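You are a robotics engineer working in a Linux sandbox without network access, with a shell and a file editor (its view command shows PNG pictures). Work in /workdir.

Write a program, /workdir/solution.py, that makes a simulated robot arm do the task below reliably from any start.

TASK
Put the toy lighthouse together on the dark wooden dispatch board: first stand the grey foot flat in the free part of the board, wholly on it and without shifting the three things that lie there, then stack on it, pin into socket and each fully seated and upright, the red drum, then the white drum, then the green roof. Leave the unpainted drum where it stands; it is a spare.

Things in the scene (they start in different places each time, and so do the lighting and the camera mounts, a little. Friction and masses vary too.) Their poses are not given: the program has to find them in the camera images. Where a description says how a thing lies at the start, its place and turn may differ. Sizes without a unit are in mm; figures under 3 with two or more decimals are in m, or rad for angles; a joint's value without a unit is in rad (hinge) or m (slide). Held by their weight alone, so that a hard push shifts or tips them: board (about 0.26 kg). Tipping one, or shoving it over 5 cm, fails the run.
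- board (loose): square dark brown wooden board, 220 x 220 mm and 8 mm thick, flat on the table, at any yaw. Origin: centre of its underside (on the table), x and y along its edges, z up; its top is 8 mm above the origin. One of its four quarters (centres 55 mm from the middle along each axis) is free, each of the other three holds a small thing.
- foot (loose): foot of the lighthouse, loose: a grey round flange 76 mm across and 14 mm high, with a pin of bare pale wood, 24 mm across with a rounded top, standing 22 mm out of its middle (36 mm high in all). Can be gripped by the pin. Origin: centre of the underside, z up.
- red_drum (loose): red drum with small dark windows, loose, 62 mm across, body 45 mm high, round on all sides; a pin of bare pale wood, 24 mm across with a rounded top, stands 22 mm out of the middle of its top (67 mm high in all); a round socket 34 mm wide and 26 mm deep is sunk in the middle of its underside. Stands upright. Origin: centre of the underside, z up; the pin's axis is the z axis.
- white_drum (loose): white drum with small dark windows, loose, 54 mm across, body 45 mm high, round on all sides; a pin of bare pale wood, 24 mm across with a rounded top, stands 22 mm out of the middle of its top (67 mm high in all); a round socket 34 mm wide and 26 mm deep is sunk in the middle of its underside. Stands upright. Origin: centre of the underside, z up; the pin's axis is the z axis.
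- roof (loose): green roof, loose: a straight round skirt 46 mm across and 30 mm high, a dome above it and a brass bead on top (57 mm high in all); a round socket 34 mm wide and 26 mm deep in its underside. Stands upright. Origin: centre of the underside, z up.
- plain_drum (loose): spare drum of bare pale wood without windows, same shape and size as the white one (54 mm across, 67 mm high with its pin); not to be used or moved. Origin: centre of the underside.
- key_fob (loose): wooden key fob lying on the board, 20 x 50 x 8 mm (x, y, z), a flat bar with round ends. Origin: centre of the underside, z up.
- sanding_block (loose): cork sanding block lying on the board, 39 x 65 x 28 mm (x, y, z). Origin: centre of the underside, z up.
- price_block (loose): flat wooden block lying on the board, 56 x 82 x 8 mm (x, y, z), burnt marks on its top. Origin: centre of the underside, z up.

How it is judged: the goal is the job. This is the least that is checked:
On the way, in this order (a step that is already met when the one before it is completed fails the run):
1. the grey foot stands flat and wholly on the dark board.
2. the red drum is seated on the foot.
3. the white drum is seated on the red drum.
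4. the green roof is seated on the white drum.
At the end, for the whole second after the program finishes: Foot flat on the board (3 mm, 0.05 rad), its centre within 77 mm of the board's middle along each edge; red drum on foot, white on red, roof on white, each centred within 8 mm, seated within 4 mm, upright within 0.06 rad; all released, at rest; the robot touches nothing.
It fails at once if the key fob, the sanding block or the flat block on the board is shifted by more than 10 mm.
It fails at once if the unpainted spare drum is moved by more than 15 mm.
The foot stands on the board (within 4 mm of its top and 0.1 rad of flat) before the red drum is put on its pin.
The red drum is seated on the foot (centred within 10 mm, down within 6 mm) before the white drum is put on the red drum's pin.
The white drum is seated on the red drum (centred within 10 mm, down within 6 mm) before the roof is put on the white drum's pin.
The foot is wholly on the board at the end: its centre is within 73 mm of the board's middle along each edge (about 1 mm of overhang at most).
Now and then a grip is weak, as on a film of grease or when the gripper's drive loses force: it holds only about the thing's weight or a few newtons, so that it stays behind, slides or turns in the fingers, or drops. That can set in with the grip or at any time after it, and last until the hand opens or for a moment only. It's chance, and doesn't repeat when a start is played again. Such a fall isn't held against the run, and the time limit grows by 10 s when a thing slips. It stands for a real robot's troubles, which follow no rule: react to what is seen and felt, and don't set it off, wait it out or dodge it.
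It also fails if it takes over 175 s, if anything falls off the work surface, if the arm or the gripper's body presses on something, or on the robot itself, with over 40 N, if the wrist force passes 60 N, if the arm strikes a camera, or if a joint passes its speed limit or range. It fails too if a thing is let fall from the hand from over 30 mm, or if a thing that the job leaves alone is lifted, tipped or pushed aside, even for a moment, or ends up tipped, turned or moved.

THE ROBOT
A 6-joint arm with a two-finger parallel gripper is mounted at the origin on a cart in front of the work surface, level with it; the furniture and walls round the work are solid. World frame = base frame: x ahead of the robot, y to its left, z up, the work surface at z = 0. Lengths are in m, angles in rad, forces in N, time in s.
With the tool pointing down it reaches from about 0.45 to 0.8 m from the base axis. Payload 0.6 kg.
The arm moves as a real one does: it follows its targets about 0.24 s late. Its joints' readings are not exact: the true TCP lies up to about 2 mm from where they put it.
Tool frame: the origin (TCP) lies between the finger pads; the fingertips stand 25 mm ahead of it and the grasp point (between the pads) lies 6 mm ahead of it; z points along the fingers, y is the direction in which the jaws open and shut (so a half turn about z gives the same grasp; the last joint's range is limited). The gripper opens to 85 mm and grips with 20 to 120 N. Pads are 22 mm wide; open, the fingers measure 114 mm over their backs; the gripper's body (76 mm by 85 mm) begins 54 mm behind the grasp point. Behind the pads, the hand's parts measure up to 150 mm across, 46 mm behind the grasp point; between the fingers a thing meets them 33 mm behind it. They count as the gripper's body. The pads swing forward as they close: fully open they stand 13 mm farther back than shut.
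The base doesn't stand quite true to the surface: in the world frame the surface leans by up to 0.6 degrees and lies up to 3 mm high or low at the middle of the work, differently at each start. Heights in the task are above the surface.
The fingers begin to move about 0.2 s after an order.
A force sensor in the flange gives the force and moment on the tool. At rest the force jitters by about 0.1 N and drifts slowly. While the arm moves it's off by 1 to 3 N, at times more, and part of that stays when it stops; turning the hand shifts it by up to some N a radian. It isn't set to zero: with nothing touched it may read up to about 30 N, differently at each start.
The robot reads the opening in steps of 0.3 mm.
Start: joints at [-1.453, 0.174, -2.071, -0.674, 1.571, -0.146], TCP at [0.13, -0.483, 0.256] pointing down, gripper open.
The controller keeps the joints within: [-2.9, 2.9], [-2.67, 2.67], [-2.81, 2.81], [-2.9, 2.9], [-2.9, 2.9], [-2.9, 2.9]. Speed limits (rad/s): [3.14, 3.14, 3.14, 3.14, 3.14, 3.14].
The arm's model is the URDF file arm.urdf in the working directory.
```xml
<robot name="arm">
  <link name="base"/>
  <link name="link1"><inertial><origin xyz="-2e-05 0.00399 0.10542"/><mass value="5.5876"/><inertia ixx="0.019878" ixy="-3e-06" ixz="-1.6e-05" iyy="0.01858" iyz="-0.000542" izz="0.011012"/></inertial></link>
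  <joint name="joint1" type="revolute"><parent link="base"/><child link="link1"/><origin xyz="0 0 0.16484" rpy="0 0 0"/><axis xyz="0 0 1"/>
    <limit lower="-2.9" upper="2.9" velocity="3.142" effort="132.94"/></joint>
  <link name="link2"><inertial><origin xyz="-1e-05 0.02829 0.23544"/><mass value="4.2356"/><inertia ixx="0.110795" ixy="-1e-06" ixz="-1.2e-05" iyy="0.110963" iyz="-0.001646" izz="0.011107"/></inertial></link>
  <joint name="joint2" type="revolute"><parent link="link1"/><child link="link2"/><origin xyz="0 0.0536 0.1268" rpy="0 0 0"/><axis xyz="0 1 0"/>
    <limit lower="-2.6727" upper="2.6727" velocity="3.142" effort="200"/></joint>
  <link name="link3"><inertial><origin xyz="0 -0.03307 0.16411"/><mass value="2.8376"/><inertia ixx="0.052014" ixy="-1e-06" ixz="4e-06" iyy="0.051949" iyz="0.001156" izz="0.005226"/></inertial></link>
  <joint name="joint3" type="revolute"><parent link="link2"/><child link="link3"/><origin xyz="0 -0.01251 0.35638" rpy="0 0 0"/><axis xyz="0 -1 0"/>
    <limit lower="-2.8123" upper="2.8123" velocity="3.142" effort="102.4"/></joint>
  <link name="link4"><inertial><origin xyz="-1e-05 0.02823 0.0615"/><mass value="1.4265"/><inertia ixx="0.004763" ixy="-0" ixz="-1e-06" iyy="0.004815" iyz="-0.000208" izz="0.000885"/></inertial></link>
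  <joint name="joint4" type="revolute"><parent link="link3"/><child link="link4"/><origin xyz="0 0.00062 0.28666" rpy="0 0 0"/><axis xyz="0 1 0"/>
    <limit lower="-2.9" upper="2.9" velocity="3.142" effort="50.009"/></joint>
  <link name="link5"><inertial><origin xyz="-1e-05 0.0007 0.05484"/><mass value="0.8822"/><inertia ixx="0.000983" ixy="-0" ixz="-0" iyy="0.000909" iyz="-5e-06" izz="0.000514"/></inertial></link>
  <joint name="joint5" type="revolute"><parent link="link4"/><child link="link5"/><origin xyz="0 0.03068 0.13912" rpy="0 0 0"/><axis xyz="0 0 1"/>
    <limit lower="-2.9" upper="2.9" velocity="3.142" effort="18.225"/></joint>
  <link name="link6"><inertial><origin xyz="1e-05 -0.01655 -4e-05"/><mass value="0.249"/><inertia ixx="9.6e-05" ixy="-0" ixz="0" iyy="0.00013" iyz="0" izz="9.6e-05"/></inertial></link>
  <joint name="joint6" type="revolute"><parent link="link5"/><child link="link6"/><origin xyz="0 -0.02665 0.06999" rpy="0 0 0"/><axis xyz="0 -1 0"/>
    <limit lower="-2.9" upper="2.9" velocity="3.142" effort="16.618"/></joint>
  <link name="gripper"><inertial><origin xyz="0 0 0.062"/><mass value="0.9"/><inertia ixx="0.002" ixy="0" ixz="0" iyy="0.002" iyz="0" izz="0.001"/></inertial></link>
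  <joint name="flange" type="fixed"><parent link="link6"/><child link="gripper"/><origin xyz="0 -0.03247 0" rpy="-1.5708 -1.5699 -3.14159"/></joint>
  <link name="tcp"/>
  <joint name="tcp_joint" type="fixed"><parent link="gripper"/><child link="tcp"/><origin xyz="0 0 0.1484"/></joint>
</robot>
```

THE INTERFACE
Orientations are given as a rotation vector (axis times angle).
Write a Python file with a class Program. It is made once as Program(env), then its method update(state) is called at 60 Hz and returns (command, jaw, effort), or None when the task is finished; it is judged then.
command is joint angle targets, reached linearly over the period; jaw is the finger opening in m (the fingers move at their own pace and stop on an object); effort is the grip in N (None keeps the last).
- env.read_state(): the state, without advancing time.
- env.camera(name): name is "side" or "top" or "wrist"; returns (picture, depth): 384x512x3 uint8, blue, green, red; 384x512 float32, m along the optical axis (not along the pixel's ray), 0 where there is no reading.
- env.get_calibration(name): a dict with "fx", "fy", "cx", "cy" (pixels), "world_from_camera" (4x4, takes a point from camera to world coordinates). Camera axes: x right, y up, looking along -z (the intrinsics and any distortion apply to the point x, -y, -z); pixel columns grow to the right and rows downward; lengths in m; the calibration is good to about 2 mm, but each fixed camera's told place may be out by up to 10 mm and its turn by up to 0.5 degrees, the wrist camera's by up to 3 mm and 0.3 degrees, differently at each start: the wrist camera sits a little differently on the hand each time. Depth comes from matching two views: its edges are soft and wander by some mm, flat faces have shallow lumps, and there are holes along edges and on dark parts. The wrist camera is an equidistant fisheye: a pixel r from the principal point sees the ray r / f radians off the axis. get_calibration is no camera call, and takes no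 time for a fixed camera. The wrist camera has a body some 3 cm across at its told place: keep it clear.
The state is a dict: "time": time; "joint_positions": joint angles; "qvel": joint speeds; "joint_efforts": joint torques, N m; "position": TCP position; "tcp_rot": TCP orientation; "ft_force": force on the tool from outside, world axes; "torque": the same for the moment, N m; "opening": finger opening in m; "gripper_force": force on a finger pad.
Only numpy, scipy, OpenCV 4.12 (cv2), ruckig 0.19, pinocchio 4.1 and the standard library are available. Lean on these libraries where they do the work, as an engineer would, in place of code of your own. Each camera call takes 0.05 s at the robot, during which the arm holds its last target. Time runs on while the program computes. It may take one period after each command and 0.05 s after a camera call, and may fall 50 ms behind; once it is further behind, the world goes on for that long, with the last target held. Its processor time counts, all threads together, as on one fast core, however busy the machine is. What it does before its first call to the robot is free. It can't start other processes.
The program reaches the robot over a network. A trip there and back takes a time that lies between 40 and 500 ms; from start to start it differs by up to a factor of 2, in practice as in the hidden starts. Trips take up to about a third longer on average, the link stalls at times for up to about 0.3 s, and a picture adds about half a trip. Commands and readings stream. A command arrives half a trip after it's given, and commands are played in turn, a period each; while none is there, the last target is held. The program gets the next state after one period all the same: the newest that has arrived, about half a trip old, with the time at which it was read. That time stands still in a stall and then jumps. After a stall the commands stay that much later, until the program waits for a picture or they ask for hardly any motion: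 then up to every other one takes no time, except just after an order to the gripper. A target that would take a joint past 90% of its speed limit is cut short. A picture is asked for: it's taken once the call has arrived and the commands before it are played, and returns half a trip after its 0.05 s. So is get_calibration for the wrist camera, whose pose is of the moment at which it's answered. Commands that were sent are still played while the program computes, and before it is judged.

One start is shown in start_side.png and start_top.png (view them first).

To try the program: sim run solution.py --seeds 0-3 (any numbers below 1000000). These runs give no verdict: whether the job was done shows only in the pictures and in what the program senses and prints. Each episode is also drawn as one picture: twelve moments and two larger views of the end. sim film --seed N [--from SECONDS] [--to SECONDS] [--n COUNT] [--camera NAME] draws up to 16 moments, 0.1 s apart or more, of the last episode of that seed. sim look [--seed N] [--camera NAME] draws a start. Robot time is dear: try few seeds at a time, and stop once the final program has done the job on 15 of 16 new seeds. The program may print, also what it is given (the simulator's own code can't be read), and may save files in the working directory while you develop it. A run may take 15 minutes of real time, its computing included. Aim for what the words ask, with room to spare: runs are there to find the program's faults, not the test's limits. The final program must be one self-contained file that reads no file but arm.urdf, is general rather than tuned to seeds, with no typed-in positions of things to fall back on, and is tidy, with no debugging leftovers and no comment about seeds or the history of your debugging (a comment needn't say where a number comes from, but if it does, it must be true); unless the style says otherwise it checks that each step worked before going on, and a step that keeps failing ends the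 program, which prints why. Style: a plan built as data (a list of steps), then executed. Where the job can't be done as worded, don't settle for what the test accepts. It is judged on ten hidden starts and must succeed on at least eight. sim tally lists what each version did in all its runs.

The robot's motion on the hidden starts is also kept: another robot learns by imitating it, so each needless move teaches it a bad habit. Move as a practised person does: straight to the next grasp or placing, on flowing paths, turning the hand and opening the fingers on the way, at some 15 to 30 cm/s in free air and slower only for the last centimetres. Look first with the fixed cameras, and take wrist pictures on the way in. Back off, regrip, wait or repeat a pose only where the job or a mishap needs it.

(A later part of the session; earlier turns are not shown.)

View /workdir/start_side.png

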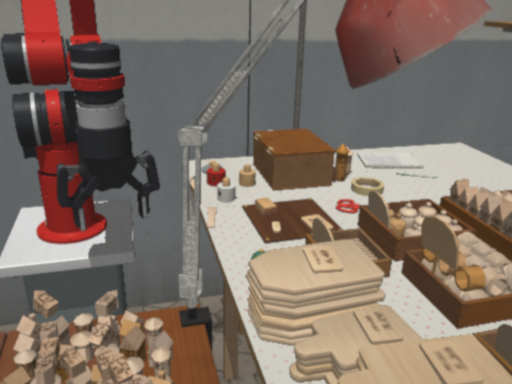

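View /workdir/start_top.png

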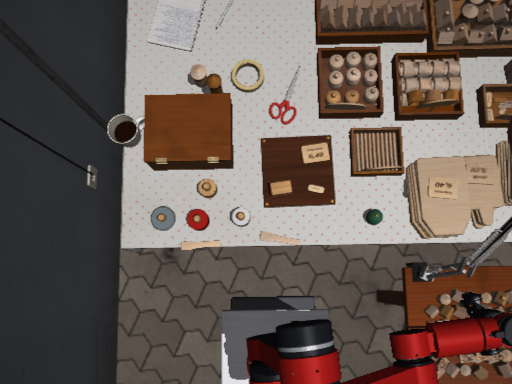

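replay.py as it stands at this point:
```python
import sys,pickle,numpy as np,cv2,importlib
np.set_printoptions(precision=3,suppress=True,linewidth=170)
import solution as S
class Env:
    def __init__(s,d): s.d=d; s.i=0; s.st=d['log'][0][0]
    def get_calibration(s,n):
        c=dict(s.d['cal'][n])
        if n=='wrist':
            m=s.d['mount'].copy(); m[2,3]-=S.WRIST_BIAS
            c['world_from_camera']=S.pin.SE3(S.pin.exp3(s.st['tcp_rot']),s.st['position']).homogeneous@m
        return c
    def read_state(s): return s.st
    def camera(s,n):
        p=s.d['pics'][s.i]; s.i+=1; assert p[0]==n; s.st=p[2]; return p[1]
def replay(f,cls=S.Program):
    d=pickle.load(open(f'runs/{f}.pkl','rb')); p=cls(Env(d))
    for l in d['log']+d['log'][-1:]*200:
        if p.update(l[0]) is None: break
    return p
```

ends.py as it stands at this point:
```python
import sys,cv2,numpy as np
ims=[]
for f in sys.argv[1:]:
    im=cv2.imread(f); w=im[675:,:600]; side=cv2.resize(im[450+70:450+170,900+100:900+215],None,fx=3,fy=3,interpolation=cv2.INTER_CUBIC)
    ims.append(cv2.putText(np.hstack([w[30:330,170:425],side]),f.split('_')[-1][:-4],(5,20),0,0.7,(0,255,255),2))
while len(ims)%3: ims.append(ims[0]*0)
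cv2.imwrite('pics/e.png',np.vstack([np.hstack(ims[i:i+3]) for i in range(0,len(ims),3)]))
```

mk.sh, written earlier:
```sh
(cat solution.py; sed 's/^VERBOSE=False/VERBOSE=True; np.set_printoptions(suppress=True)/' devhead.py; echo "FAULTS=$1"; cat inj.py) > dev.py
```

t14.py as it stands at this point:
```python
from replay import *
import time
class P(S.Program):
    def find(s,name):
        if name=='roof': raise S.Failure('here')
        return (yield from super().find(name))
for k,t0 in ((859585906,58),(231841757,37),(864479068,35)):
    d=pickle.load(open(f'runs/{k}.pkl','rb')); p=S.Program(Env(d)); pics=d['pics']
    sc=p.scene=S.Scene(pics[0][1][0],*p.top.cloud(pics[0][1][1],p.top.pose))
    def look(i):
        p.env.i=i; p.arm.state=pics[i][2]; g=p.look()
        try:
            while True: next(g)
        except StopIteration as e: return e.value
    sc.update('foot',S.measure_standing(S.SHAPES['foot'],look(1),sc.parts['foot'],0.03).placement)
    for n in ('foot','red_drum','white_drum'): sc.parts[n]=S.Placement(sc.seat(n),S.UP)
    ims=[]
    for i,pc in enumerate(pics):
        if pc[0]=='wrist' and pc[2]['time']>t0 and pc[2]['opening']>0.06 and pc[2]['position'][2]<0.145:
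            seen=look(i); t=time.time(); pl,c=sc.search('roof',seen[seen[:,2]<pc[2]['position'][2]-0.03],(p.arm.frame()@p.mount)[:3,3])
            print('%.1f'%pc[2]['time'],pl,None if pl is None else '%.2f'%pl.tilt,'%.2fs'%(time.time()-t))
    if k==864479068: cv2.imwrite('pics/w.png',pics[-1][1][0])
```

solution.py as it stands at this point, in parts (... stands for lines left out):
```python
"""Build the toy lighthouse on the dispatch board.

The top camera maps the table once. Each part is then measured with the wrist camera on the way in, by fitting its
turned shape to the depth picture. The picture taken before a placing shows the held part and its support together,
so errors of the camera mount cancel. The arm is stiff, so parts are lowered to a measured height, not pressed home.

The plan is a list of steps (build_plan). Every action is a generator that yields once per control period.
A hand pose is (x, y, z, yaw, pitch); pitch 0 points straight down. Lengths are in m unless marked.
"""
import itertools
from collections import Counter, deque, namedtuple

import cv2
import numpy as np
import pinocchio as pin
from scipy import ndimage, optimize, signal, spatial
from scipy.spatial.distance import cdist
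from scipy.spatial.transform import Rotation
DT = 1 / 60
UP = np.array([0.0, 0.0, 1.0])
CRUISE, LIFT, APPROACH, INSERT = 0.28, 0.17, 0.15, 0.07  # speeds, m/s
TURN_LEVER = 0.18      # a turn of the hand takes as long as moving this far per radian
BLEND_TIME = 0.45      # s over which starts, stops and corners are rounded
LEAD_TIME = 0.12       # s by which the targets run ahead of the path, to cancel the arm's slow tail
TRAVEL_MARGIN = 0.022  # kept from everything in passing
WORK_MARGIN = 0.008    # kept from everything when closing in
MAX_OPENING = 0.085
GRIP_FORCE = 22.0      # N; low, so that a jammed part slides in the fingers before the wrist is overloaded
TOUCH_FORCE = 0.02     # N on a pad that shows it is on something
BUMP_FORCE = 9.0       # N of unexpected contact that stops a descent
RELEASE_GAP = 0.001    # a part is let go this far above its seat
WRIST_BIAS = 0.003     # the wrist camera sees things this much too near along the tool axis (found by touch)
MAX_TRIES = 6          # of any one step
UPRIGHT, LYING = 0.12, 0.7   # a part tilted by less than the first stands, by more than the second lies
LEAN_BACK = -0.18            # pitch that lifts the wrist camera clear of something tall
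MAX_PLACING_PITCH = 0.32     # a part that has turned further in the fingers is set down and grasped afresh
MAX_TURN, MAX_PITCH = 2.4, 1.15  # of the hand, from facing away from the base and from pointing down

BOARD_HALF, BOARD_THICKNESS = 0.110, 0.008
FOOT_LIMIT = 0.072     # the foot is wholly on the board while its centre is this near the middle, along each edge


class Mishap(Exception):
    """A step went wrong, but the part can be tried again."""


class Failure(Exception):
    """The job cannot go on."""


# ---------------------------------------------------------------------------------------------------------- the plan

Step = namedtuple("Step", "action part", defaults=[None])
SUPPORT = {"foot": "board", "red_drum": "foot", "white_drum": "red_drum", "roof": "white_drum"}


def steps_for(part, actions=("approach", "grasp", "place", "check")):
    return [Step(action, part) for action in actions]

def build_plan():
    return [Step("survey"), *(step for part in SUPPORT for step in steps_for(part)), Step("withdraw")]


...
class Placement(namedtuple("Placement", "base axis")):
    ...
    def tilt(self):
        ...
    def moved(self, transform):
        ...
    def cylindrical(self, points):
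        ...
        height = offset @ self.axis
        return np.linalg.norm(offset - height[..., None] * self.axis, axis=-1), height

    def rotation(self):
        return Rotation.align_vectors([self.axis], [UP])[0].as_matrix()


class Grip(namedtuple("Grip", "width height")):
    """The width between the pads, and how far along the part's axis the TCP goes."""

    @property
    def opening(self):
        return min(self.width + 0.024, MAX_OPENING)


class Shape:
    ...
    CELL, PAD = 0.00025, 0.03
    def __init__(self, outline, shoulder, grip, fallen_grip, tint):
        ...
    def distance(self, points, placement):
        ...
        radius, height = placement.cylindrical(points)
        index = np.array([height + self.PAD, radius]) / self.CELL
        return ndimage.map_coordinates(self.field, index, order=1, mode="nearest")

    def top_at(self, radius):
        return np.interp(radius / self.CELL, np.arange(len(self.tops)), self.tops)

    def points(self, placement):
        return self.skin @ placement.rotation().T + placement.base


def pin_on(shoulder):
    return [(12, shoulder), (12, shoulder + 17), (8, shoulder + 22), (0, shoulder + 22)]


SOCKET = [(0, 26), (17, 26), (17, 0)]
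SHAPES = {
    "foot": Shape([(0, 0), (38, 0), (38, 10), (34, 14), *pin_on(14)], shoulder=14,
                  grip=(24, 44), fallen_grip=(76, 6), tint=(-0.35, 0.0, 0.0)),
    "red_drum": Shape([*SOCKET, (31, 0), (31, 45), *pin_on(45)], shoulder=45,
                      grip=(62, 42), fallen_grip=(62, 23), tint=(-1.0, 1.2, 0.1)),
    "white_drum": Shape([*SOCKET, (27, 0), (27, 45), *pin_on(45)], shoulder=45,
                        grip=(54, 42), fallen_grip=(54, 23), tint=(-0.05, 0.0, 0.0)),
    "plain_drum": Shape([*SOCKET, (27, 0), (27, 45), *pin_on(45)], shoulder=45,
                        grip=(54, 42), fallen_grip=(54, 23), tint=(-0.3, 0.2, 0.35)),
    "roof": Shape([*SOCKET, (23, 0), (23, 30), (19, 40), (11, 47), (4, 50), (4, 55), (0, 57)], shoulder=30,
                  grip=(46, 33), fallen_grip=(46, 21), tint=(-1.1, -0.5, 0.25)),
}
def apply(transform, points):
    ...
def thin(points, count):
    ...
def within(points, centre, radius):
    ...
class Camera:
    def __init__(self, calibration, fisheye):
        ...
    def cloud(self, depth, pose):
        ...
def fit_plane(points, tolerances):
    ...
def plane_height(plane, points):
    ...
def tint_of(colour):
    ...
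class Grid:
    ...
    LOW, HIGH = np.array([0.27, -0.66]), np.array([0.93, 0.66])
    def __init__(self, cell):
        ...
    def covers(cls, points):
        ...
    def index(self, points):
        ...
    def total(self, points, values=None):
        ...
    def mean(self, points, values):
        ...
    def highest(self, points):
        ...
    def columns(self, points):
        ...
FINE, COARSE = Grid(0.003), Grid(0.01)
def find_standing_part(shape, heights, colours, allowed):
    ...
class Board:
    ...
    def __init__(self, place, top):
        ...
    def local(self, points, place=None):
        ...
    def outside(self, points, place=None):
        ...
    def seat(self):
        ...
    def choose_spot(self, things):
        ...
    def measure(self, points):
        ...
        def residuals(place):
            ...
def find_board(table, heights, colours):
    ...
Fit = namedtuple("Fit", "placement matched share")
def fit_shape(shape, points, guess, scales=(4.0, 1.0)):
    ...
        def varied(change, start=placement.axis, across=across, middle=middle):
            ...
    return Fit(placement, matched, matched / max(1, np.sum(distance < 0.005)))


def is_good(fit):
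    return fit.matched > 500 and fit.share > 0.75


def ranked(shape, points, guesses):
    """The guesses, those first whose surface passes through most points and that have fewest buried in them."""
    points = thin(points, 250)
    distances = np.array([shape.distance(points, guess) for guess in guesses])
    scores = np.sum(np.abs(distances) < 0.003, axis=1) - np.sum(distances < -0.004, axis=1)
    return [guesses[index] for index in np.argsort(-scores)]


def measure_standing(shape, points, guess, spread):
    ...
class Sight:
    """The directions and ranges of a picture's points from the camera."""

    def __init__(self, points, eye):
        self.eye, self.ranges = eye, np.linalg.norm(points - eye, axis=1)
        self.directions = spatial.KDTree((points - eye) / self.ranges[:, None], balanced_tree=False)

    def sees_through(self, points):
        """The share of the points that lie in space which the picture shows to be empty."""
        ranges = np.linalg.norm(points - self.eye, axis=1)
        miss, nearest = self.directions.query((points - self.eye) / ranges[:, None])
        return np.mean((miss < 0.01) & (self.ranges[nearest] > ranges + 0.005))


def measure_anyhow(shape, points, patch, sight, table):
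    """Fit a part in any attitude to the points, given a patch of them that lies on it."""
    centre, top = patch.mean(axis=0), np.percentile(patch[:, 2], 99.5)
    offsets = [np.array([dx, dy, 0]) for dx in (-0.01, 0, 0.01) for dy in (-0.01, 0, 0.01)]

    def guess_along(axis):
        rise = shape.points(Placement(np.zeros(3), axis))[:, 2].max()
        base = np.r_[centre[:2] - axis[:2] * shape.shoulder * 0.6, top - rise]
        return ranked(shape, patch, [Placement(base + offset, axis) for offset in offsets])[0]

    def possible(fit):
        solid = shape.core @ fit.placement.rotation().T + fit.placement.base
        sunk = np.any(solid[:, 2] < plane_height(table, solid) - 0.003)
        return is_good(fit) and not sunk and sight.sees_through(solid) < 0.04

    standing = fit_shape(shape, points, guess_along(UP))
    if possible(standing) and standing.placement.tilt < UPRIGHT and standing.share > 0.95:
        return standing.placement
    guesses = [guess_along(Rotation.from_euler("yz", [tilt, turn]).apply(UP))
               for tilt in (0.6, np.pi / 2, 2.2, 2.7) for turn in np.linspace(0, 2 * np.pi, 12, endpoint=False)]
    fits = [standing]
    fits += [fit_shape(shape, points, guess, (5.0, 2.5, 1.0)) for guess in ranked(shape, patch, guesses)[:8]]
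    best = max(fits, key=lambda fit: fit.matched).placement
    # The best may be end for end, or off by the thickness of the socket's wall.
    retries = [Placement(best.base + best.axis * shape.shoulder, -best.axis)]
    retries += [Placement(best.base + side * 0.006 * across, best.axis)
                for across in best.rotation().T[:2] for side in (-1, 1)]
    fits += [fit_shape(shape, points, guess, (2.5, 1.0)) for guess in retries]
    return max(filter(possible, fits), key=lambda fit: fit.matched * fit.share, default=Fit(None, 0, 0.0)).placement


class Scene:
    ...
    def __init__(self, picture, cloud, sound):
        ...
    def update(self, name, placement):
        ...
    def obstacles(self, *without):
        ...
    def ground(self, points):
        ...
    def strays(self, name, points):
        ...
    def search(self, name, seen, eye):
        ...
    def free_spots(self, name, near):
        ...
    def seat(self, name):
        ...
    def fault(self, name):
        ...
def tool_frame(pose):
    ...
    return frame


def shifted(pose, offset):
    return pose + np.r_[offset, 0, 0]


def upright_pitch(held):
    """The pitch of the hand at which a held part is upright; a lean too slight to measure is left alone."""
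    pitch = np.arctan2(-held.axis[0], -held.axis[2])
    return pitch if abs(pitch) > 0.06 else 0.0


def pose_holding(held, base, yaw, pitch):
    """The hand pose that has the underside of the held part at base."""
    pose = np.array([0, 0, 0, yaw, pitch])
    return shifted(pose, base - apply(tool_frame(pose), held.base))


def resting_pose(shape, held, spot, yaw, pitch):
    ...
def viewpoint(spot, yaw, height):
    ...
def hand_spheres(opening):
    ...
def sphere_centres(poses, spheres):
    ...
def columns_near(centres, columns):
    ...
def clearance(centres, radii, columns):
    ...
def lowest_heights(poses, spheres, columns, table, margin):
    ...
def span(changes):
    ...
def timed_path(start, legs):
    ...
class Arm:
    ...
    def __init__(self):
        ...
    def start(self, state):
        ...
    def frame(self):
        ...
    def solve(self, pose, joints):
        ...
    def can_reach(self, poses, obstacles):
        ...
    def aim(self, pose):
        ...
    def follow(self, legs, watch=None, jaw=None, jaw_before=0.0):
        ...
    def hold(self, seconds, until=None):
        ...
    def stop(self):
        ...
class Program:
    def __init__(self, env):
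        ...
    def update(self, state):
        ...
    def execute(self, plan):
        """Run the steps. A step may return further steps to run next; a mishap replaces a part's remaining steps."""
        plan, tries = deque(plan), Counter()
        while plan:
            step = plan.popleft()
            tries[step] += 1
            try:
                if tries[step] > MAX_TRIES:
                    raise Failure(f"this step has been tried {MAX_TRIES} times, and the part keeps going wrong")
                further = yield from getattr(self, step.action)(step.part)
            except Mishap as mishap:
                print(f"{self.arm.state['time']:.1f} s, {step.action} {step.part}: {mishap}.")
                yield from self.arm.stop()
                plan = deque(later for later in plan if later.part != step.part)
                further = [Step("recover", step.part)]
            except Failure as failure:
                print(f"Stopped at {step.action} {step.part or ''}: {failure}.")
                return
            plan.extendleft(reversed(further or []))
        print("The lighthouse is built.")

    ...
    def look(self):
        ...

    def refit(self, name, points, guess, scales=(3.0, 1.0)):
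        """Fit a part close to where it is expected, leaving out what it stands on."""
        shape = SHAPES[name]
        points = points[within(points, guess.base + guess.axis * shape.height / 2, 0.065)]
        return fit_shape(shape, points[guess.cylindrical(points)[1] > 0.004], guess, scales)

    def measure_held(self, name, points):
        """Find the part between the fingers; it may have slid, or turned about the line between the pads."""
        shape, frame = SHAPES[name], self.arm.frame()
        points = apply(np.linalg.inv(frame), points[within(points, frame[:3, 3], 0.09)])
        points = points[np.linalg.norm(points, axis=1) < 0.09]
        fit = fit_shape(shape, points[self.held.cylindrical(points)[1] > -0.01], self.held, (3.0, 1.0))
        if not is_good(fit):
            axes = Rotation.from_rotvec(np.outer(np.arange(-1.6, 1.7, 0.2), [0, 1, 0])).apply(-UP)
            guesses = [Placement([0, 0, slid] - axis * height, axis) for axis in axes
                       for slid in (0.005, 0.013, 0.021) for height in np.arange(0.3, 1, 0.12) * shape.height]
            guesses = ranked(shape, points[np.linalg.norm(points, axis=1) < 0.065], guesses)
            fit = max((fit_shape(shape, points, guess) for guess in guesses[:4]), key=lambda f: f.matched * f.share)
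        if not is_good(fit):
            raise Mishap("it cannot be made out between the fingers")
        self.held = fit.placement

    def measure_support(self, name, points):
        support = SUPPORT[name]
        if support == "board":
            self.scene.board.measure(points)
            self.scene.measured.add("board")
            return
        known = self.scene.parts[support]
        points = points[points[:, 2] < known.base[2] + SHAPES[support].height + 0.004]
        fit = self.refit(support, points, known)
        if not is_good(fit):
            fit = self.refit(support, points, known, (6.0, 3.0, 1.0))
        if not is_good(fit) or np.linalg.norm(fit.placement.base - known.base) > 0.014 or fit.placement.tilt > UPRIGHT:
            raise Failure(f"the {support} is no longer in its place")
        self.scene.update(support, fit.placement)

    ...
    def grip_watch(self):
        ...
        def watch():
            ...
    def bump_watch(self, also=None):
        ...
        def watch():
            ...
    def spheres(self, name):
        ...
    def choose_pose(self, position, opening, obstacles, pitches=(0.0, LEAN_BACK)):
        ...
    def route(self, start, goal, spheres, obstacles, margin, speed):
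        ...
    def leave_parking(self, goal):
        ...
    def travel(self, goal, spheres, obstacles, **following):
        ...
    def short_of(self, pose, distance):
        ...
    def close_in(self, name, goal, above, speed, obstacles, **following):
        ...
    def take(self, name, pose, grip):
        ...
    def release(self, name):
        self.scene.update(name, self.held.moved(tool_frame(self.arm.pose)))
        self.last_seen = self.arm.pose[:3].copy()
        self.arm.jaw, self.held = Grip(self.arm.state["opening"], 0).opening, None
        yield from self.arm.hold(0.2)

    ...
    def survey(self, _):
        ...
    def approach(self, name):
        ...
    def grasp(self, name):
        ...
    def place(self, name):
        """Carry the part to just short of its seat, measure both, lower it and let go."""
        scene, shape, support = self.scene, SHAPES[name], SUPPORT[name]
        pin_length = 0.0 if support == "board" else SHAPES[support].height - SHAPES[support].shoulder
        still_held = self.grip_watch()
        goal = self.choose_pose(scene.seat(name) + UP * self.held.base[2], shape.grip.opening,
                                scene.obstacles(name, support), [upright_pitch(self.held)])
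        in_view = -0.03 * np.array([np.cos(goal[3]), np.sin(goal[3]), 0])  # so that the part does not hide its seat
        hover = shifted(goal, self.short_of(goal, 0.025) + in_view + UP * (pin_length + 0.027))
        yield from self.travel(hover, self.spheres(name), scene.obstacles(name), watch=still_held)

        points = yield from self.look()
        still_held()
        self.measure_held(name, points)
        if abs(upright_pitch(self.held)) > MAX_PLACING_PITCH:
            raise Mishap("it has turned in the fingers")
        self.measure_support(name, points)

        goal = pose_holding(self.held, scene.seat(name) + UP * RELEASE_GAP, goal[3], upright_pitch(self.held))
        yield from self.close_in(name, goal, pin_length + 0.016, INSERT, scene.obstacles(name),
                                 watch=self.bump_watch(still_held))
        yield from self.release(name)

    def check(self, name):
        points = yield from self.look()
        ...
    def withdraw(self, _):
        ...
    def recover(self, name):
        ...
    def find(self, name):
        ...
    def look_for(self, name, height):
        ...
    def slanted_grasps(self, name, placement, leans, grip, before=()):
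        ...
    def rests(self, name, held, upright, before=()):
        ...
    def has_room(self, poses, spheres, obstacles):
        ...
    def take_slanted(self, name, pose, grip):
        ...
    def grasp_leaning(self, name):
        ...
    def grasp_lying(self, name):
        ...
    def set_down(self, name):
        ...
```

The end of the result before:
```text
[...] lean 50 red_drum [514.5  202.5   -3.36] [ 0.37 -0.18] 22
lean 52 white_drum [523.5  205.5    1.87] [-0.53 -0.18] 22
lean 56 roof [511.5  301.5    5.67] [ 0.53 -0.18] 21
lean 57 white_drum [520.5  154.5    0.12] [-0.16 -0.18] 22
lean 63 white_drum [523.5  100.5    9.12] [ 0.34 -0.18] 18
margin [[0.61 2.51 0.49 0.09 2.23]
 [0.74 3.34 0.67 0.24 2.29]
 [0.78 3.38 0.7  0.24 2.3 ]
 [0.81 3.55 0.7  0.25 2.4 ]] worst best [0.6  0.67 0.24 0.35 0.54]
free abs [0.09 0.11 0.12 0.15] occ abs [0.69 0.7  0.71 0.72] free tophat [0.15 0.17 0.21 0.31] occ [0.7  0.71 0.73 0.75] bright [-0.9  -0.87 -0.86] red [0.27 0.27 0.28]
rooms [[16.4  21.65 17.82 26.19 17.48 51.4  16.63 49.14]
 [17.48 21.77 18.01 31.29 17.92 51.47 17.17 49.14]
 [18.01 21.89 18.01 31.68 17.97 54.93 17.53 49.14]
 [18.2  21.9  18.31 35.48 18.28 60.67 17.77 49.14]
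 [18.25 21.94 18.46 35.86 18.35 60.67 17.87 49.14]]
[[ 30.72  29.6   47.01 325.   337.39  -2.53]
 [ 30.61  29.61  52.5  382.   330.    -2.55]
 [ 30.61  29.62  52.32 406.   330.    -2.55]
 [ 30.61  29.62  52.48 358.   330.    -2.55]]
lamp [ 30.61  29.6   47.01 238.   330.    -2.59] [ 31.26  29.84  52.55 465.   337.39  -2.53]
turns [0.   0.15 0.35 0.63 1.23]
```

```bash
cd /workdir; sh mk.sh "{'roof':('open',1,30),'red_drum':('open',1,14)}"; sim run dev.py --seeds 0-0; sh mk.sh "{'roof':('lay',1.6)}"; sim run dev.py --seeds 5-5 | tail -16
```

```text
seed 0: ran (41.3 s, 0.38 s of it while the program computed)
  peaks (forces smoothed over 0.04 s; joint_speed as a share of its limit): {'wrist_N': 3.37, 'joint_speed': 0.5}
  printed:
    0.07 survey None [ 0.129 -0.478  0.248 -1.308  0.02 ]
    0.54 approach foot [ 0.129 -0.478  0.248 -1.308  0.02 ]
    4.83 grasp foot [0.435 0.28  0.126 0.593 0.   ]
    6.17 place foot [0.435 0.3   0.05  0.593 0.   ]
    9.75 check foot [ 0.482 -0.092  0.058  0.593  0.   ]
    10.12 approach red_drum [ 0.482 -0.092  0.058  0.593  0.   ]
    12.03 grasp red_drum [0.452 0.166 0.123 0.593 0.   ]
    13.42 place red_drum [0.453 0.188 0.047 0.593 0.   ]
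      INJECT red_drum ('open', 1, 14) 13.4167
    16.82 check red_drum [ 0.482 -0.092  0.07   0.593  0.   ]
    17.18 approach white_drum [ 0.482 -0.092  0.07   0.593  0.   ]
    19.95 grasp white_drum [0.517 0.393 0.123 0.373 0.   ]
    21.27 place white_drum [0.513 0.407 0.049 0.373 0.   ]
    25.78 check white_drum [ 0.482 -0.09   0.114  0.373  0.   ]
    26.29 approach roof [ 0.482 -0.09   0.114  0.373  0.   ]
    28.73 grasp roof [ 0.514  0.226  0.115  0.373 -0.18 ]
    30.11 place roof [ 0.519  0.248  0.039  0.373 -0.18 ]
      INJECT roof ('open', 1, 30) 30.1083
    30.6 s, place roof: it slipped in the fingers.
    31.08 recover roof [ 0.509  0.196  0.094  0.373 -0.182]
    31.56 find roof [ 0.509  0.196  0.094  0.373 -0.182]
    32.92 grasp roof [0.496 0.239 0.146 0.373 0.   ]
    34.61 place roof [ 0.518  0.245  0.038  0.373 -0.18 ]
    38.27 check roof [ 0.479 -0.09   0.15   0.373 -0.206]
    38.62 withdraw None [ 0.479 -0.09   0.15   0.373 -0.206]
    The lighthouse is built.
    saved 445800104 foot on board [-56.3 -55.1] offsets [[-0.4, 0.9, 0.2], [-1.1, 0.7, -1.1], [-0.4, 0.4, 0.9], [-0.2, -0.1, -0.3]]
seed 0 drawn, picture: /workdir/pics/film_87_0.png
1 run
    34.51 recover roof [ 0.496  0.28   0.04  -1.4   -1.1  ]
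    34.51 find roof [ 0.496  0.28   0.04  -1.4   -1.1  ]
    37.13 grasp_lying roof [ 0.492  0.304  0.139 -1.4    0.   ]
    39.37 set_down roof [ 0.488  0.303  0.031 -1.261  0.   ]
    45.27 find roof [0.484 0.313 0.028 1.539 0.767]
    47.67 grasp_lying roof [0.484 0.288 0.14  1.539 0.   ]
    50.70 set_down roof [ 0.488  0.31   0.026  1.542 -0.8  ]
    54.84 find roof [0.484 0.316 0.028 1.542 0.785]
    57.41 grasp roof [0.483 0.291 0.14  1.542 0.   ]
    59.02 place roof [0.485 0.319 0.032 1.542 0.   ]
    63.01 check roof [ 0.626 -0.088  0.142  1.542  0.   ]
    63.37 withdraw None [ 0.626 -0.088  0.142  1.542  0.   ]
    The lighthouse is built.
    saved 946216618 foot on board [ 56.  -56.2] offsets [[2.0, 0.3, 0.7], [0.8, -0.1, -0.4], [-0.5, 1.2, -0.4], [-0.2, -0.0, 0.4]]
seed 5 drawn, picture: /workdir/pics/film_88_5.png
1 run
```

```bash
cd /workdir; python3 - <<'E'
exec(open('ed.py').read())
between("def upright_pitch(","def pose_holding",'''def upright_pitch(held, preferred=0.0):
    """The pitch of the hand at which a held part is upright: the preferred one, unless it is measurably wrong."""
    pitch = np.arctan2(-held.axis[0], -held.axis[2])
    return pitch if abs(pitch - preferred) > 0.06 else preferred


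''')
rep("        goal = pose_holding(self.held, scene.seat(name) + UP * RELEASE_GAP, goal[3], upright_pitch(self.held))\n","        goal = pose_holding(self.held, scene.seat(name) + UP * RELEASE_GAP, goal[3], upright_pitch(self.held, goal[4]))\n")
rep("scene.obstacles(name, support), [upright_pitch(self.held)])","scene.obstacles(name, support), [upright_pitch(self.held, self.arm.pose[4])])")
rep('''class Grip(namedtuple''','''def opening_around(width):
    return min(width + 0.024, MAX_OPENING)


class Grip(namedtuple''')
rep("        return min(self.width + 0.024, MAX_OPENING)\n","        return opening_around(self.width)\n")
rep('Grip(self.arm.state["opening"], 0).opening','opening_around(self.arm.state["opening"])')
rep('''Step = namedtuple("Step", "action part", defaults=[None])''','''Step = namedtuple("Step", "action part", defaults=["table"])''')
rep('''Step("withdraw")]''','''Step("withdraw", "hand")]''')
rep('''defaults=["table"])''',''')'''); s=s.replace('"action part", )','"action part")')
rep('''[Step("survey"), *(step for part in SUPPORT for step in steps_for(part)), Step("withdraw", "hand")]''','''[Step("survey", "table"), *(step for part in SUPPORT for step in steps_for(part)), Step("withdraw", "hand")]''')
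rep("{step.part or ''}","{step.part}")
between("UPRIGHT, LYING =","BOARD_HALF,",'''
UPRIGHT, LYING = 0.12, 0.7  # a part tilted by less than the first stands, by more than the second lies
MAX_TURN = 2.4              # of the hand, from facing away from the base
MAX_PITCH = 1.15            # of the hand, from pointing down
MAX_PLACING_PITCH = 0.32    # a part that needs more to be upright is set down and grasped afresh
LEAN_BACK = -0.18           # pitch that lifts the wrist camera clear of something tall

''')
rep("Lengths are in m unless marked.","Lengths are in m and angles in rad,\nunless marked.")
rep("A hand pose is (x, y, z, yaw, pitch); pitch 0 points straight down. Lengths are in m and angles in rad,\nunless marked.","A hand pose is (x, y, z, yaw, pitch); pitch 0 points straight down. Units are m and rad unless marked.")
save()
E
awk 'length>120{print FILENAME":"NR}' solution.py; python3 -m pyflakes solution.py 2>&1 | head; cat > t17.py <<'E'
from replay import *
from scipy.spatial.transform import Rotation as R
bad=tot=0
for k in (77898745,919002970,151098529):
    d=pickle.load(open(f'runs/{k}.pkl','rb')); p=S.Program(Env(d))
    for j,n in enumerate(S.SUPPORT):
        p.env.i=2+3*j; g=p.look()
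        try:
            while True: next(g)
        except StopIteration as e: pts=e.value
        p.held=S.Placement(np.array([0,0,S.SHAPES[n].grip.height]),-S.UP); p.measure_held(n,pts); ref=p.held
        for dz in (0,0.005,0.01,0.015,0.02):
            for t in (0,0.15,-0.3,0.5):
                r=R.from_rotvec([0,t,0]); p.held=S.Placement(r.apply(ref.base-[0,0,0.012])+[0,0,0.012-dz],r.apply(ref.axis)); tot+=1
                try: p.measure_held(n,pts); e=np.linalg.norm(p.held.base-ref.base)*1000
                except S.Mishap: e=-1
                if e<0 or e>1.2: bad+=1; print(k,n,dz,t,'%.1f'%e)
print(bad,tot)
E
python3 t17.py
```

```text
77898745 foot 0.005 0.5 15.3
77898745 foot 0.01 0 16.1
77898745 foot 0.01 0.15 15.8
77898745 foot 0.01 0.5 16.3
77898745 foot 0.015 0 15.9
77898745 foot 0.015 0.15 16.8
77898745 foot 0.015 -0.3 15.9
77898745 foot 0.015 0.5 15.8
77898745 foot 0.02 0 15.3
77898745 foot 0.02 0.15 16.0
77898745 foot 0.02 -0.3 15.3
77898745 foot 0.02 0.5 16.3
77898745 roof 0 0.5 9.5
77898745 roof 0.005 0.5 9.5
77898745 roof 0.01 0.5 10.2
919002970 foot 0.01 0 14.6
919002970 foot 0.01 0.15 14.7
919002970 foot 0.01 0.5 14.6
919002970 foot 0.015 0 14.8
919002970 foot 0.015 0.15 14.7
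919002970 foot 0.015 -0.3 14.4
919002970 foot 0.015 0.5 14.6
919002970 foot 0.02 0 14.2
919002970 foot 0.02 0.15 14.8
919002970 foot 0.02 -0.3 15.0
919002970 foot 0.02 0.5 14.9
919002970 roof 0 0.5 9.8
919002970 roof 0.005 0.5 9.9
919002970 roof 0.01 0.5 11.0
151098529 foot 0.005 0.5 14.6
151098529 foot 0.01 0 14.7
151098529 foot 0.01 0.15 14.7
151098529 foot 0.01 0.5 14.9
151098529 foot 0.015 0 14.7
151098529 foot 0.015 0.15 14.4
151098529 foot 0.015 -0.3 14.6
151098529 foot 0.015 0.5 14.7
151098529 foot 0.02 0 14.6
151098529 foot 0.02 0.15 14.9
151098529 foot 0.02 0.5 15.0
151098529 roof 0 0.5 10.6
151098529 roof 0.005 0.5 10.5
151098529 roof 0.01 0.5 11.1
43 240
```

```bash
cd /workdir; python3 - <<'E'
exec(open('ed.py').read())
between("    def measure_held(self","    def measure_support",'''    def measure_held(self, name, points):
        """Find the part between the fingers; it may have slid, or turned about the line between the pads."""
        shape, frame = SHAPES[name], self.arm.frame()
        points = apply(np.linalg.inv(frame), points[within(points, frame[:3, 3], 0.09)])
        sight = Sight(points[::3], self.mount[:3, 3])
        points = points[np.linalg.norm(points, axis=1) < 0.09]
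        fit = fit_shape(shape, points, self.held, (3.0, 1.0))
        if not (sight.confirms(shape, fit) and fit.share > 0.97):
            axes = Rotation.from_rotvec(np.outer(np.arange(-1.6, 1.7, 0.2), [0, 1, 0])).apply(-UP)
            guesses = [Placement([0, 0, slid] - axis * height, axis) for axis in axes
                       for slid in (0.005, 0.013, 0.021) for height in np.arange(0.3, 1, 0.12) * shape.height]
            guesses = ranked(shape, points[np.linalg.norm(points, axis=1) < 0.065], guesses)
            fits = [fit, *(fit_shape(shape, points, guess) for guess in guesses[:6])]
            fit = best_fit(fit for fit in fits if sight.confirms(shape, fit))
        if fit.placement is None:
            raise Mishap("it cannot be made out between the fingers")
        self.held = fit.placement

''')
between("    def sees_through(","def measure_anyhow",'''    def confirms(self, shape, fit):
        """Whether the fit is good and keeps the part out of space that the picture shows to be empty."""
        rays = shape.solid(fit.placement) - self.eye
        ranges = np.linalg.norm(rays, axis=1)
        miss, nearest = self.directions.query(rays / ranges[:, None])
        return is_good(fit) and np.mean((miss < 0.01) & (self.ranges[nearest] > ranges + 0.005)) < 0.04


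''')
between("    def possible(fit):","    standing = fit_shape",'''    def possible(fit):
        solid = shape.solid(fit.placement)
        return sight.confirms(shape, fit) and np.all(solid[:, 2] > plane_height(table, solid) - 0.003)

''')
rep("    return max(filter(possible, fits), key=lambda fit: fit.matched * fit.share, default=Fit(None, 0, 0.0)).placement","    return best_fit(filter(possible, fits)).placement")
rep("def ranked(",'''def best_fit(fits):
    return max(fits, key=lambda fit: fit.matched * fit.share, default=Fit(None, 0, 0.0))


def ranked(''')
rep('''    def points(self, placement):
        return self.skin @ placement.rotation().T + placement.base
''','''    def points(self, placement):
        """Points round the part's edges."""
        return self.skin @ placement.rotation().T + placement.base

    def solid(self, placement):
        """Points well inside the part."""
        return self.core @ placement.rotation().T + placement.base
''')
save()
E
python3 t17.py; python3 t14.py | awk '{print $1,$(NF-1)}' | tr '\n' ';'; cat > t18.py <<'E'
from replay import *
import glob,time,os
o=S.fit_shape; calls=[]
def f(*a): r=o(*a); calls.append(r); return r
S.fit_shape=f; rows=[]
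for fn in glob.glob('runs/*.pkl'):
    d=pickle.load(open(fn,'rb')); p=S.Program(Env(d)); log=d['log']; T=np.array([l[0]['time'] for l in log])
    for i,pc in enumerate(d['pics']):
        tag=log[max(np.searchsorted(T,pc[2]['time'])-1,0)][3]
        if pc[0]!='wrist' or not tag.startswith('place') or pc[2]['gripper_force']<5: continue
        n=tag[6:]; p.env.i=i; g=p.look()
        try:
            while True: next(g)
        except StopIteration as e: pts=e.value
        p.held=S.Placement(np.array([0,0,S.SHAPES[n].grip.height]),-S.UP); calls.clear(); t=time.time()
        try: p.measure_held(n,pts)
        except S.Mishap: print('FAIL',fn,tag)
        rows.append((len(calls),calls[0].share,time.time()-t))
r=np.array(rows); print(len(r),'slow path',(r[:,0]>1).sum(),'shares',np.sort(r[:,1])[:5],'median s',np.median(r[:,2]))
E
python3 t18.py
```

```text
0 240
60.2 1.54;69.9 0.01;79.3 1.94;90.8 0.03;98.9 2.34;106.0 1.56;114.0 0.01;121.7 1.54;129.7 0.01;136.6 0.02;38.0 0.21;45.1 0.03;53.6 1.95;60.1 1.57;70.0 0.05;78.5 1.95;88.2 0.03;36.4 2.35;64 slow path 0 shares [0.993 0.994 0.994 0.995 0.995] median s 0.04547560214996338
```

```bash
cd /workdir; awk 'length>120{print FILENAME":"NR}' solution.py; md5sum solution.py; sim run solution.py --seeds 500-507 | grep -v "printed:" | tee final1.txt; python3 ends.py $(grep -o '/workdir/pics/film.*png' final1.txt)
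```

View /workdir/pics/e.png

```text
50334bb31da98a2c0cc981b493fff6bf  solution.py
seed 500: ran (35.52 s, 0.19 s of it while the program computed)
  peaks (forces smoothed over 0.04 s; joint_speed as a share of its limit): {'wrist_N': 2.92, 'joint_speed': 0.3}
    The lighthouse is built.
seed 501: ran (36.22 s, 0.22 s of it while the program computed)
  peaks (forces smoothed over 0.04 s; joint_speed as a share of its limit): {'wrist_N': 3.0, 'joint_speed': 0.28}
    The lighthouse is built.
seed 502: ran (35.24 s, 0.25 s of it while the program computed)
  peaks (forces smoothed over 0.04 s; joint_speed as a share of its limit): {'wrist_N': 3.31, 'joint_speed': 0.28}
    The lighthouse is built.
seed 503: ran (33.71 s, 0.29 s of it while the program computed)
  peaks (forces smoothed over 0.04 s; joint_speed as a share of its limit): {'wrist_N': 3.51, 'joint_speed': 0.29}
    The lighthouse is built.
seed 504: ran (32.27 s, 0.38 s of it while the program computed)
  peaks (forces smoothed over 0.04 s; joint_speed as a share of its limit): {'wrist_N': 3.15, 'joint_speed': 0.29}
    The lighthouse is built.
seed 505: ran (34.23 s, 0.19 s of it while the program computed)
  peaks (forces smoothed over 0.04 s; joint_speed as a share of its limit): {'wrist_N': 3.54, 'joint_speed': 0.28}
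    The lighthouse is built.
seed 506: ran (36.49 s, 0.18 s of it while the program computed)
  peaks (forces smoothed over 0.04 s; joint_speed as a share of its limit): {'wrist_N': 3.45, 'joint_speed': 0.28}
    The lighthouse is built.
seed 507: ran (34.88 s, 0.2 s of it while the program computed)
  peaks (forces smoothed over 0.04 s; joint_speed as a share of its limit): {'wrist_N': 3.17, 'joint_speed': 0.28}
    The lighthouse is built.
seed 500 drawn, picture: /workdir/pics/film_96_500.png
seed 501 drawn, picture: /workdir/pics/film_96_501.png
seed 502 drawn, picture: /workdir/pics/film_96_502.png
seed 503 drawn, picture: /workdir/pics/film_96_503.png
seed 504 drawn, picture: /workdir/pics/film_96_504.png
seed 505 drawn, picture: /workdir/pics/film_96_505.png
seed 506 drawn, picture: /workdir/pics/film_96_506.png
seed 507 drawn, picture: /workdir/pics/film_96_507.png
8 run
```

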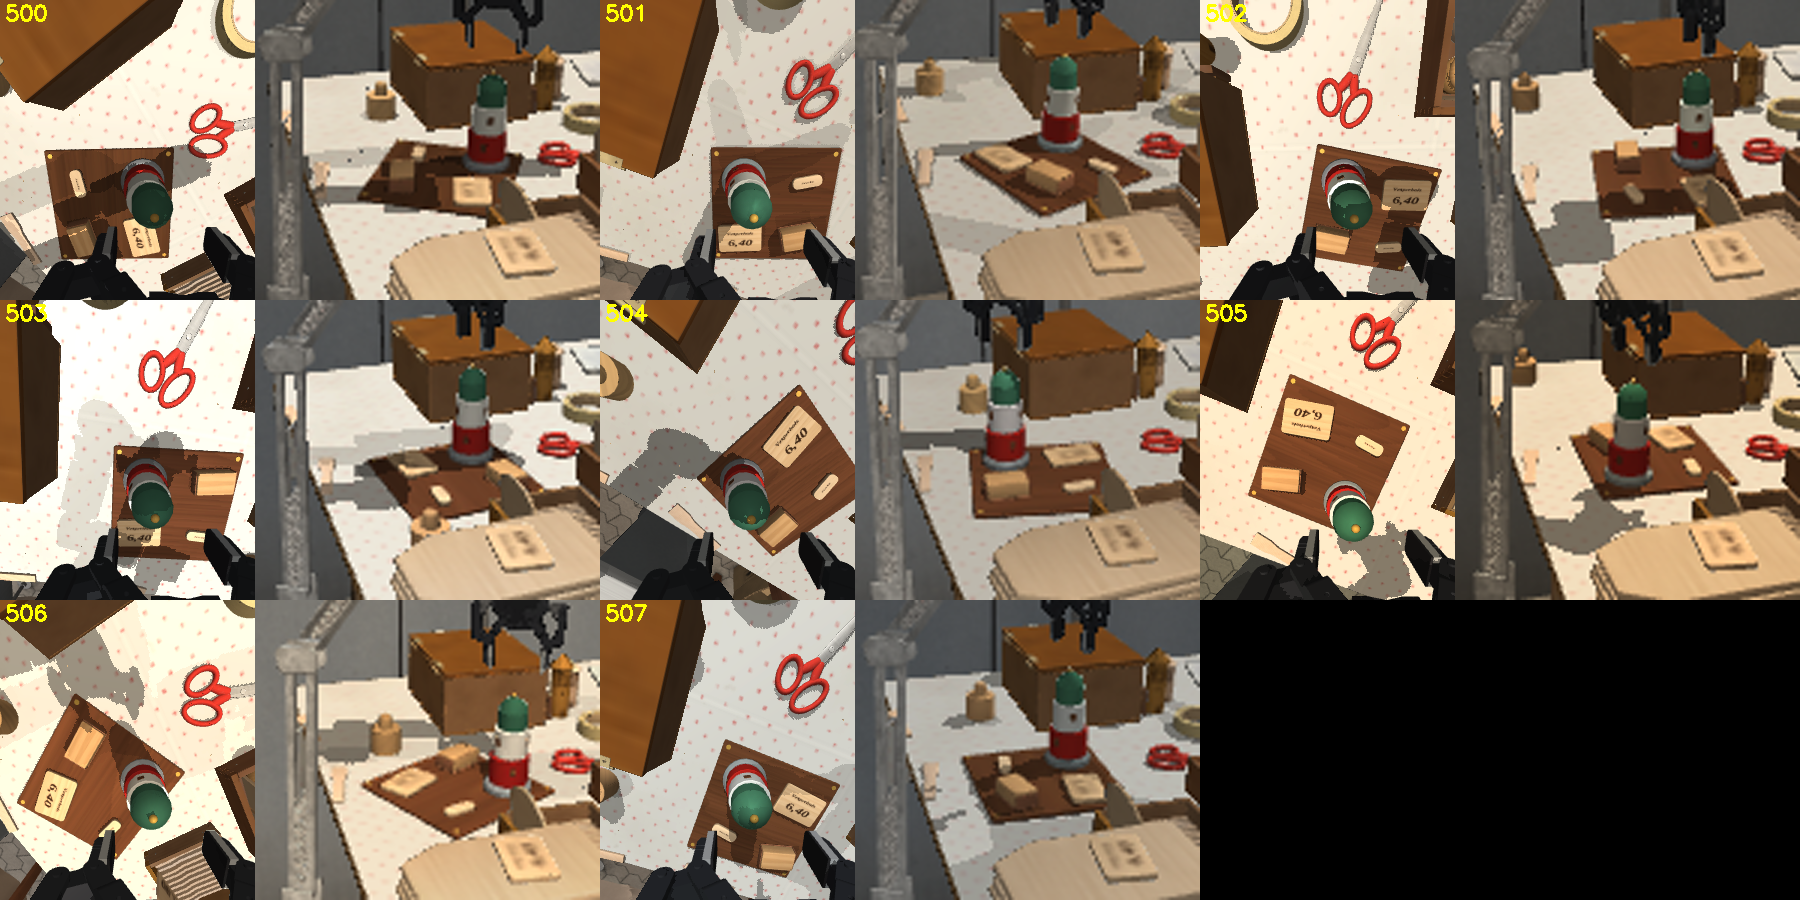

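```bash
cd /workdir; md5sum solution.py; sim run solution.py --seeds 508-515 | grep -v "printed:" | tee final2.txt; python3 ends.py $(grep -o '/workdir/pics/film.*png' final2.txt)
```

```text
50334bb31da98a2c0cc981b493fff6bf  solution.py
seed 508: ran (36.45 s, 0.19 s of it while the program computed)
  peaks (forces smoothed over 0.04 s; joint_speed as a share of its limit): {'wrist_N': 3.56, 'joint_speed': 0.28}
    The lighthouse is built.
seed 509: ran (34.48 s, 0.22 s of it while the program computed)
  peaks (forces smoothed over 0.04 s; joint_speed as a share of its limit): {'wrist_N': 3.18, 'joint_speed': 0.28}
    The lighthouse is built.
seed 510: ran (33.47 s, 0.22 s of it while the program computed)
  peaks (forces smoothed over 0.04 s; joint_speed as a share of its limit): {'wrist_N': 3.51, 'joint_speed': 0.36}
    The lighthouse is built.
seed 511: ran (33.44 s, 0.21 s of it while the program computed)
  peaks (forces smoothed over 0.04 s; joint_speed as a share of its limit): {'wrist_N': 3.06, 'joint_speed': 0.28}
    The lighthouse is built.
seed 512: ran (35.3 s, 0.22 s of it while the program computed)
  peaks (forces smoothed over 0.04 s; joint_speed as a share of its limit): {'wrist_N': 3.33, 'joint_speed': 0.4}
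    The lighthouse is built.
seed 513: ran (35.9 s, 0.29 s of it while the program computed)
  peaks (forces smoothed over 0.04 s; joint_speed as a share of its limit): {'wrist_N': 3.94, 'joint_speed': 0.28}
    The lighthouse is built.
seed 514: ran (37.19 s, 0.23 s of it while the program computed)
  peaks (forces smoothed over 0.04 s; joint_speed as a share of its limit): {'wrist_N': 3.46, 'joint_speed': 0.29}
    The lighthouse is built.
seed 515: ran (33.63 s, 0.23 s of it while the program computed)
  peaks (forces smoothed over 0.04 s; joint_speed as a share of its limit): {'wrist_N': 3.89, 'joint_speed': 0.31}
    The lighthouse is built.
seed 508 drawn, picture: /workdir/pics/film_104_508.png
seed 509 drawn, picture: /workdir/pics/film_104_509.png
seed 510 drawn, picture: /workdir/pics/film_104_510.png
seed 511 drawn, picture: /workdir/pics/film_104_511.png
seed 512 drawn, picture: /workdir/pics/film_104_512.png
seed 513 drawn, picture: /workdir/pics/film_104_513.png
seed 514 drawn, picture: /workdir/pics/film_104_514.png
seed 515 drawn, picture: /workdir/pics/film_104_515.png
8 run
```

View /workdir/pics/e.png

```bash
cd /workdir; sim tally | tail -60; cat final1.txt 2>/dev/null | head -30
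```

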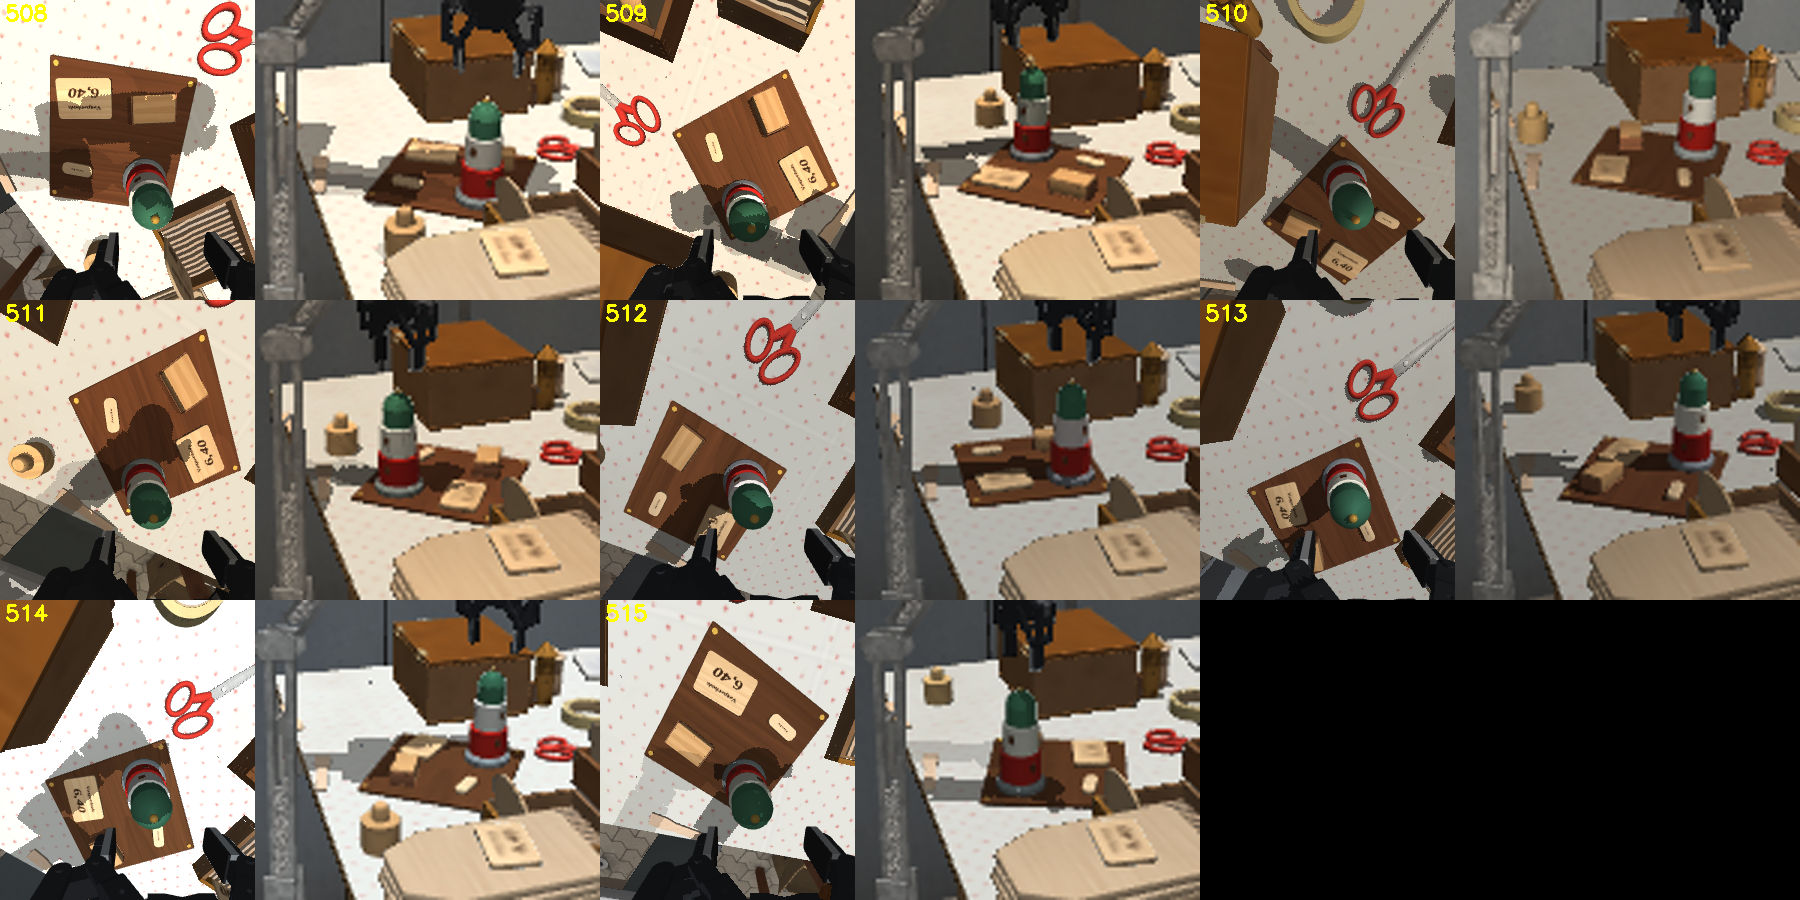

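```text
versions 1-5: 21 runs
version 6, dev.py: 1 runs, on seeds 0; peak wrist force 3 N, highest fall 1 mm, largest shift of a thing to be left alone 0 mm
version 7, dev.py: 6 runs, on seeds 1-6; peak wrist force 4 N, highest fall 0 mm, largest shift of a thing to be left alone 0 mm
version 8, dev.py: 1 runs, on seeds 1; peak wrist force 14 N, highest fall 6 mm, largest shift of a thing to be left alone 0 mm
version 9, dev.py: 1 runs, on seeds 1; peak wrist force 8 N, highest fall 14 mm, largest shift of a thing to be left alone 3 mm
version 10, dev.py: 2 runs, on seeds 1-2; peak wrist force 4 N, highest fall 19 mm, largest shift of a thing to be left alone 0 mm
version 11, dev.py: 3 runs, on seeds 2-4; peak wrist force 33 N, highest fall 43 mm, largest shift of a thing to be left alone 13 mm
version 12, dev.py: 1 runs, on seeds 5; peak wrist force 26 N, highest fall 8 mm, largest shift of a thing to be left alone 0 mm
version 13, dev.py: 2 runs, on seeds 3,7; peak wrist force 10 N, highest fall 91 mm, largest shift of a thing to be left alone 6 mm
version 14, cap.py: 48 runs, on seeds 100-147; peak wrist force 0 N, highest fall 0 mm, largest shift of a thing to be left alone 0 mm
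version 15, dev.py: 1 runs, on seeds 0; peak wrist force 3 N, highest fall 0 mm, largest shift of a thing to be left alone 0 mm
version 16, dev.py: 1 runs, on seeds 5; peak wrist force 3 N, highest fall 0 mm, largest shift of a thing to be left alone 0 mm
version 17, solution.py as it stands: 16 runs, on seeds 500-515; peak wrist force 4 N, highest fall 1 mm, largest shift of a thing to be left alone 0 mm
seed 500: ran (35.52 s, 0.19 s of it while the program computed)
  peaks (forces smoothed over 0.04 s; joint_speed as a share of its limit): {'wrist_N': 2.92, 'joint_speed': 0.3}
    The lighthouse is built.
seed 501: ran (36.22 s, 0.22 s of it while the program computed)
  peaks (forces smoothed over 0.04 s; joint_speed as a share of its limit): {'wrist_N': 3.0, 'joint_speed': 0.28}
    The lighthouse is built.
seed 502: ran (35.24 s, 0.25 s of it while the program computed)
  peaks (forces smoothed over 0.04 s; joint_speed as a share of its limit): {'wrist_N': 3.31, 'joint_speed': 0.28}
    The lighthouse is built.
seed 503: ran (33.71 s, 0.29 s of it while the program computed)
  peaks (forces smoothed over 0.04 s; joint_speed as a share of its limit): {'wrist_N': 3.51, 'joint_speed': 0.29}
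    The lighthouse is built.
seed 504: ran (32.27 s, 0.38 s of it while the program computed)
  peaks (forces smoothed over 0.04 s; joint_speed as a share of its limit): {'wrist_N': 3.15, 'joint_speed': 0.29}
    The lighthouse is built.
seed 505: ran (34.23 s, 0.19 s of it while the program computed)
  peaks (forces smoothed over 0.04 s; joint_speed as a share of its limit): {'wrist_N': 3.54, 'joint_speed': 0.28}
    The lighthouse is built.
seed 506: ran (36.49 s, 0.18 s of it while the program computed)
  peaks (forces smoothed over 0.04 s; joint_speed as a share of its limit): {'wrist_N': 3.45, 'joint_speed': 0.28}
    The lighthouse is built.
seed 507: ran (34.88 s, 0.2 s of it while the program computed)
  peaks (forces smoothed over 0.04 s; joint_speed as a share of its limit): {'wrist_N': 3.17, 'joint_speed': 0.28}
    The lighthouse is built.
seed 500 drawn, picture: /workdir/pics/film_96_500.png
seed 501 drawn, picture: /workdir/pics/film_96_501.png
seed 502 drawn, picture: /workdir/pics/film_96_502.png
seed 503 drawn, picture: /workdir/pics/film_96_503.png
seed 504 drawn, picture: /workdir/pics/film_96_504.png
seed 505 drawn, picture: /workdir/pics/film_96_505.png
```

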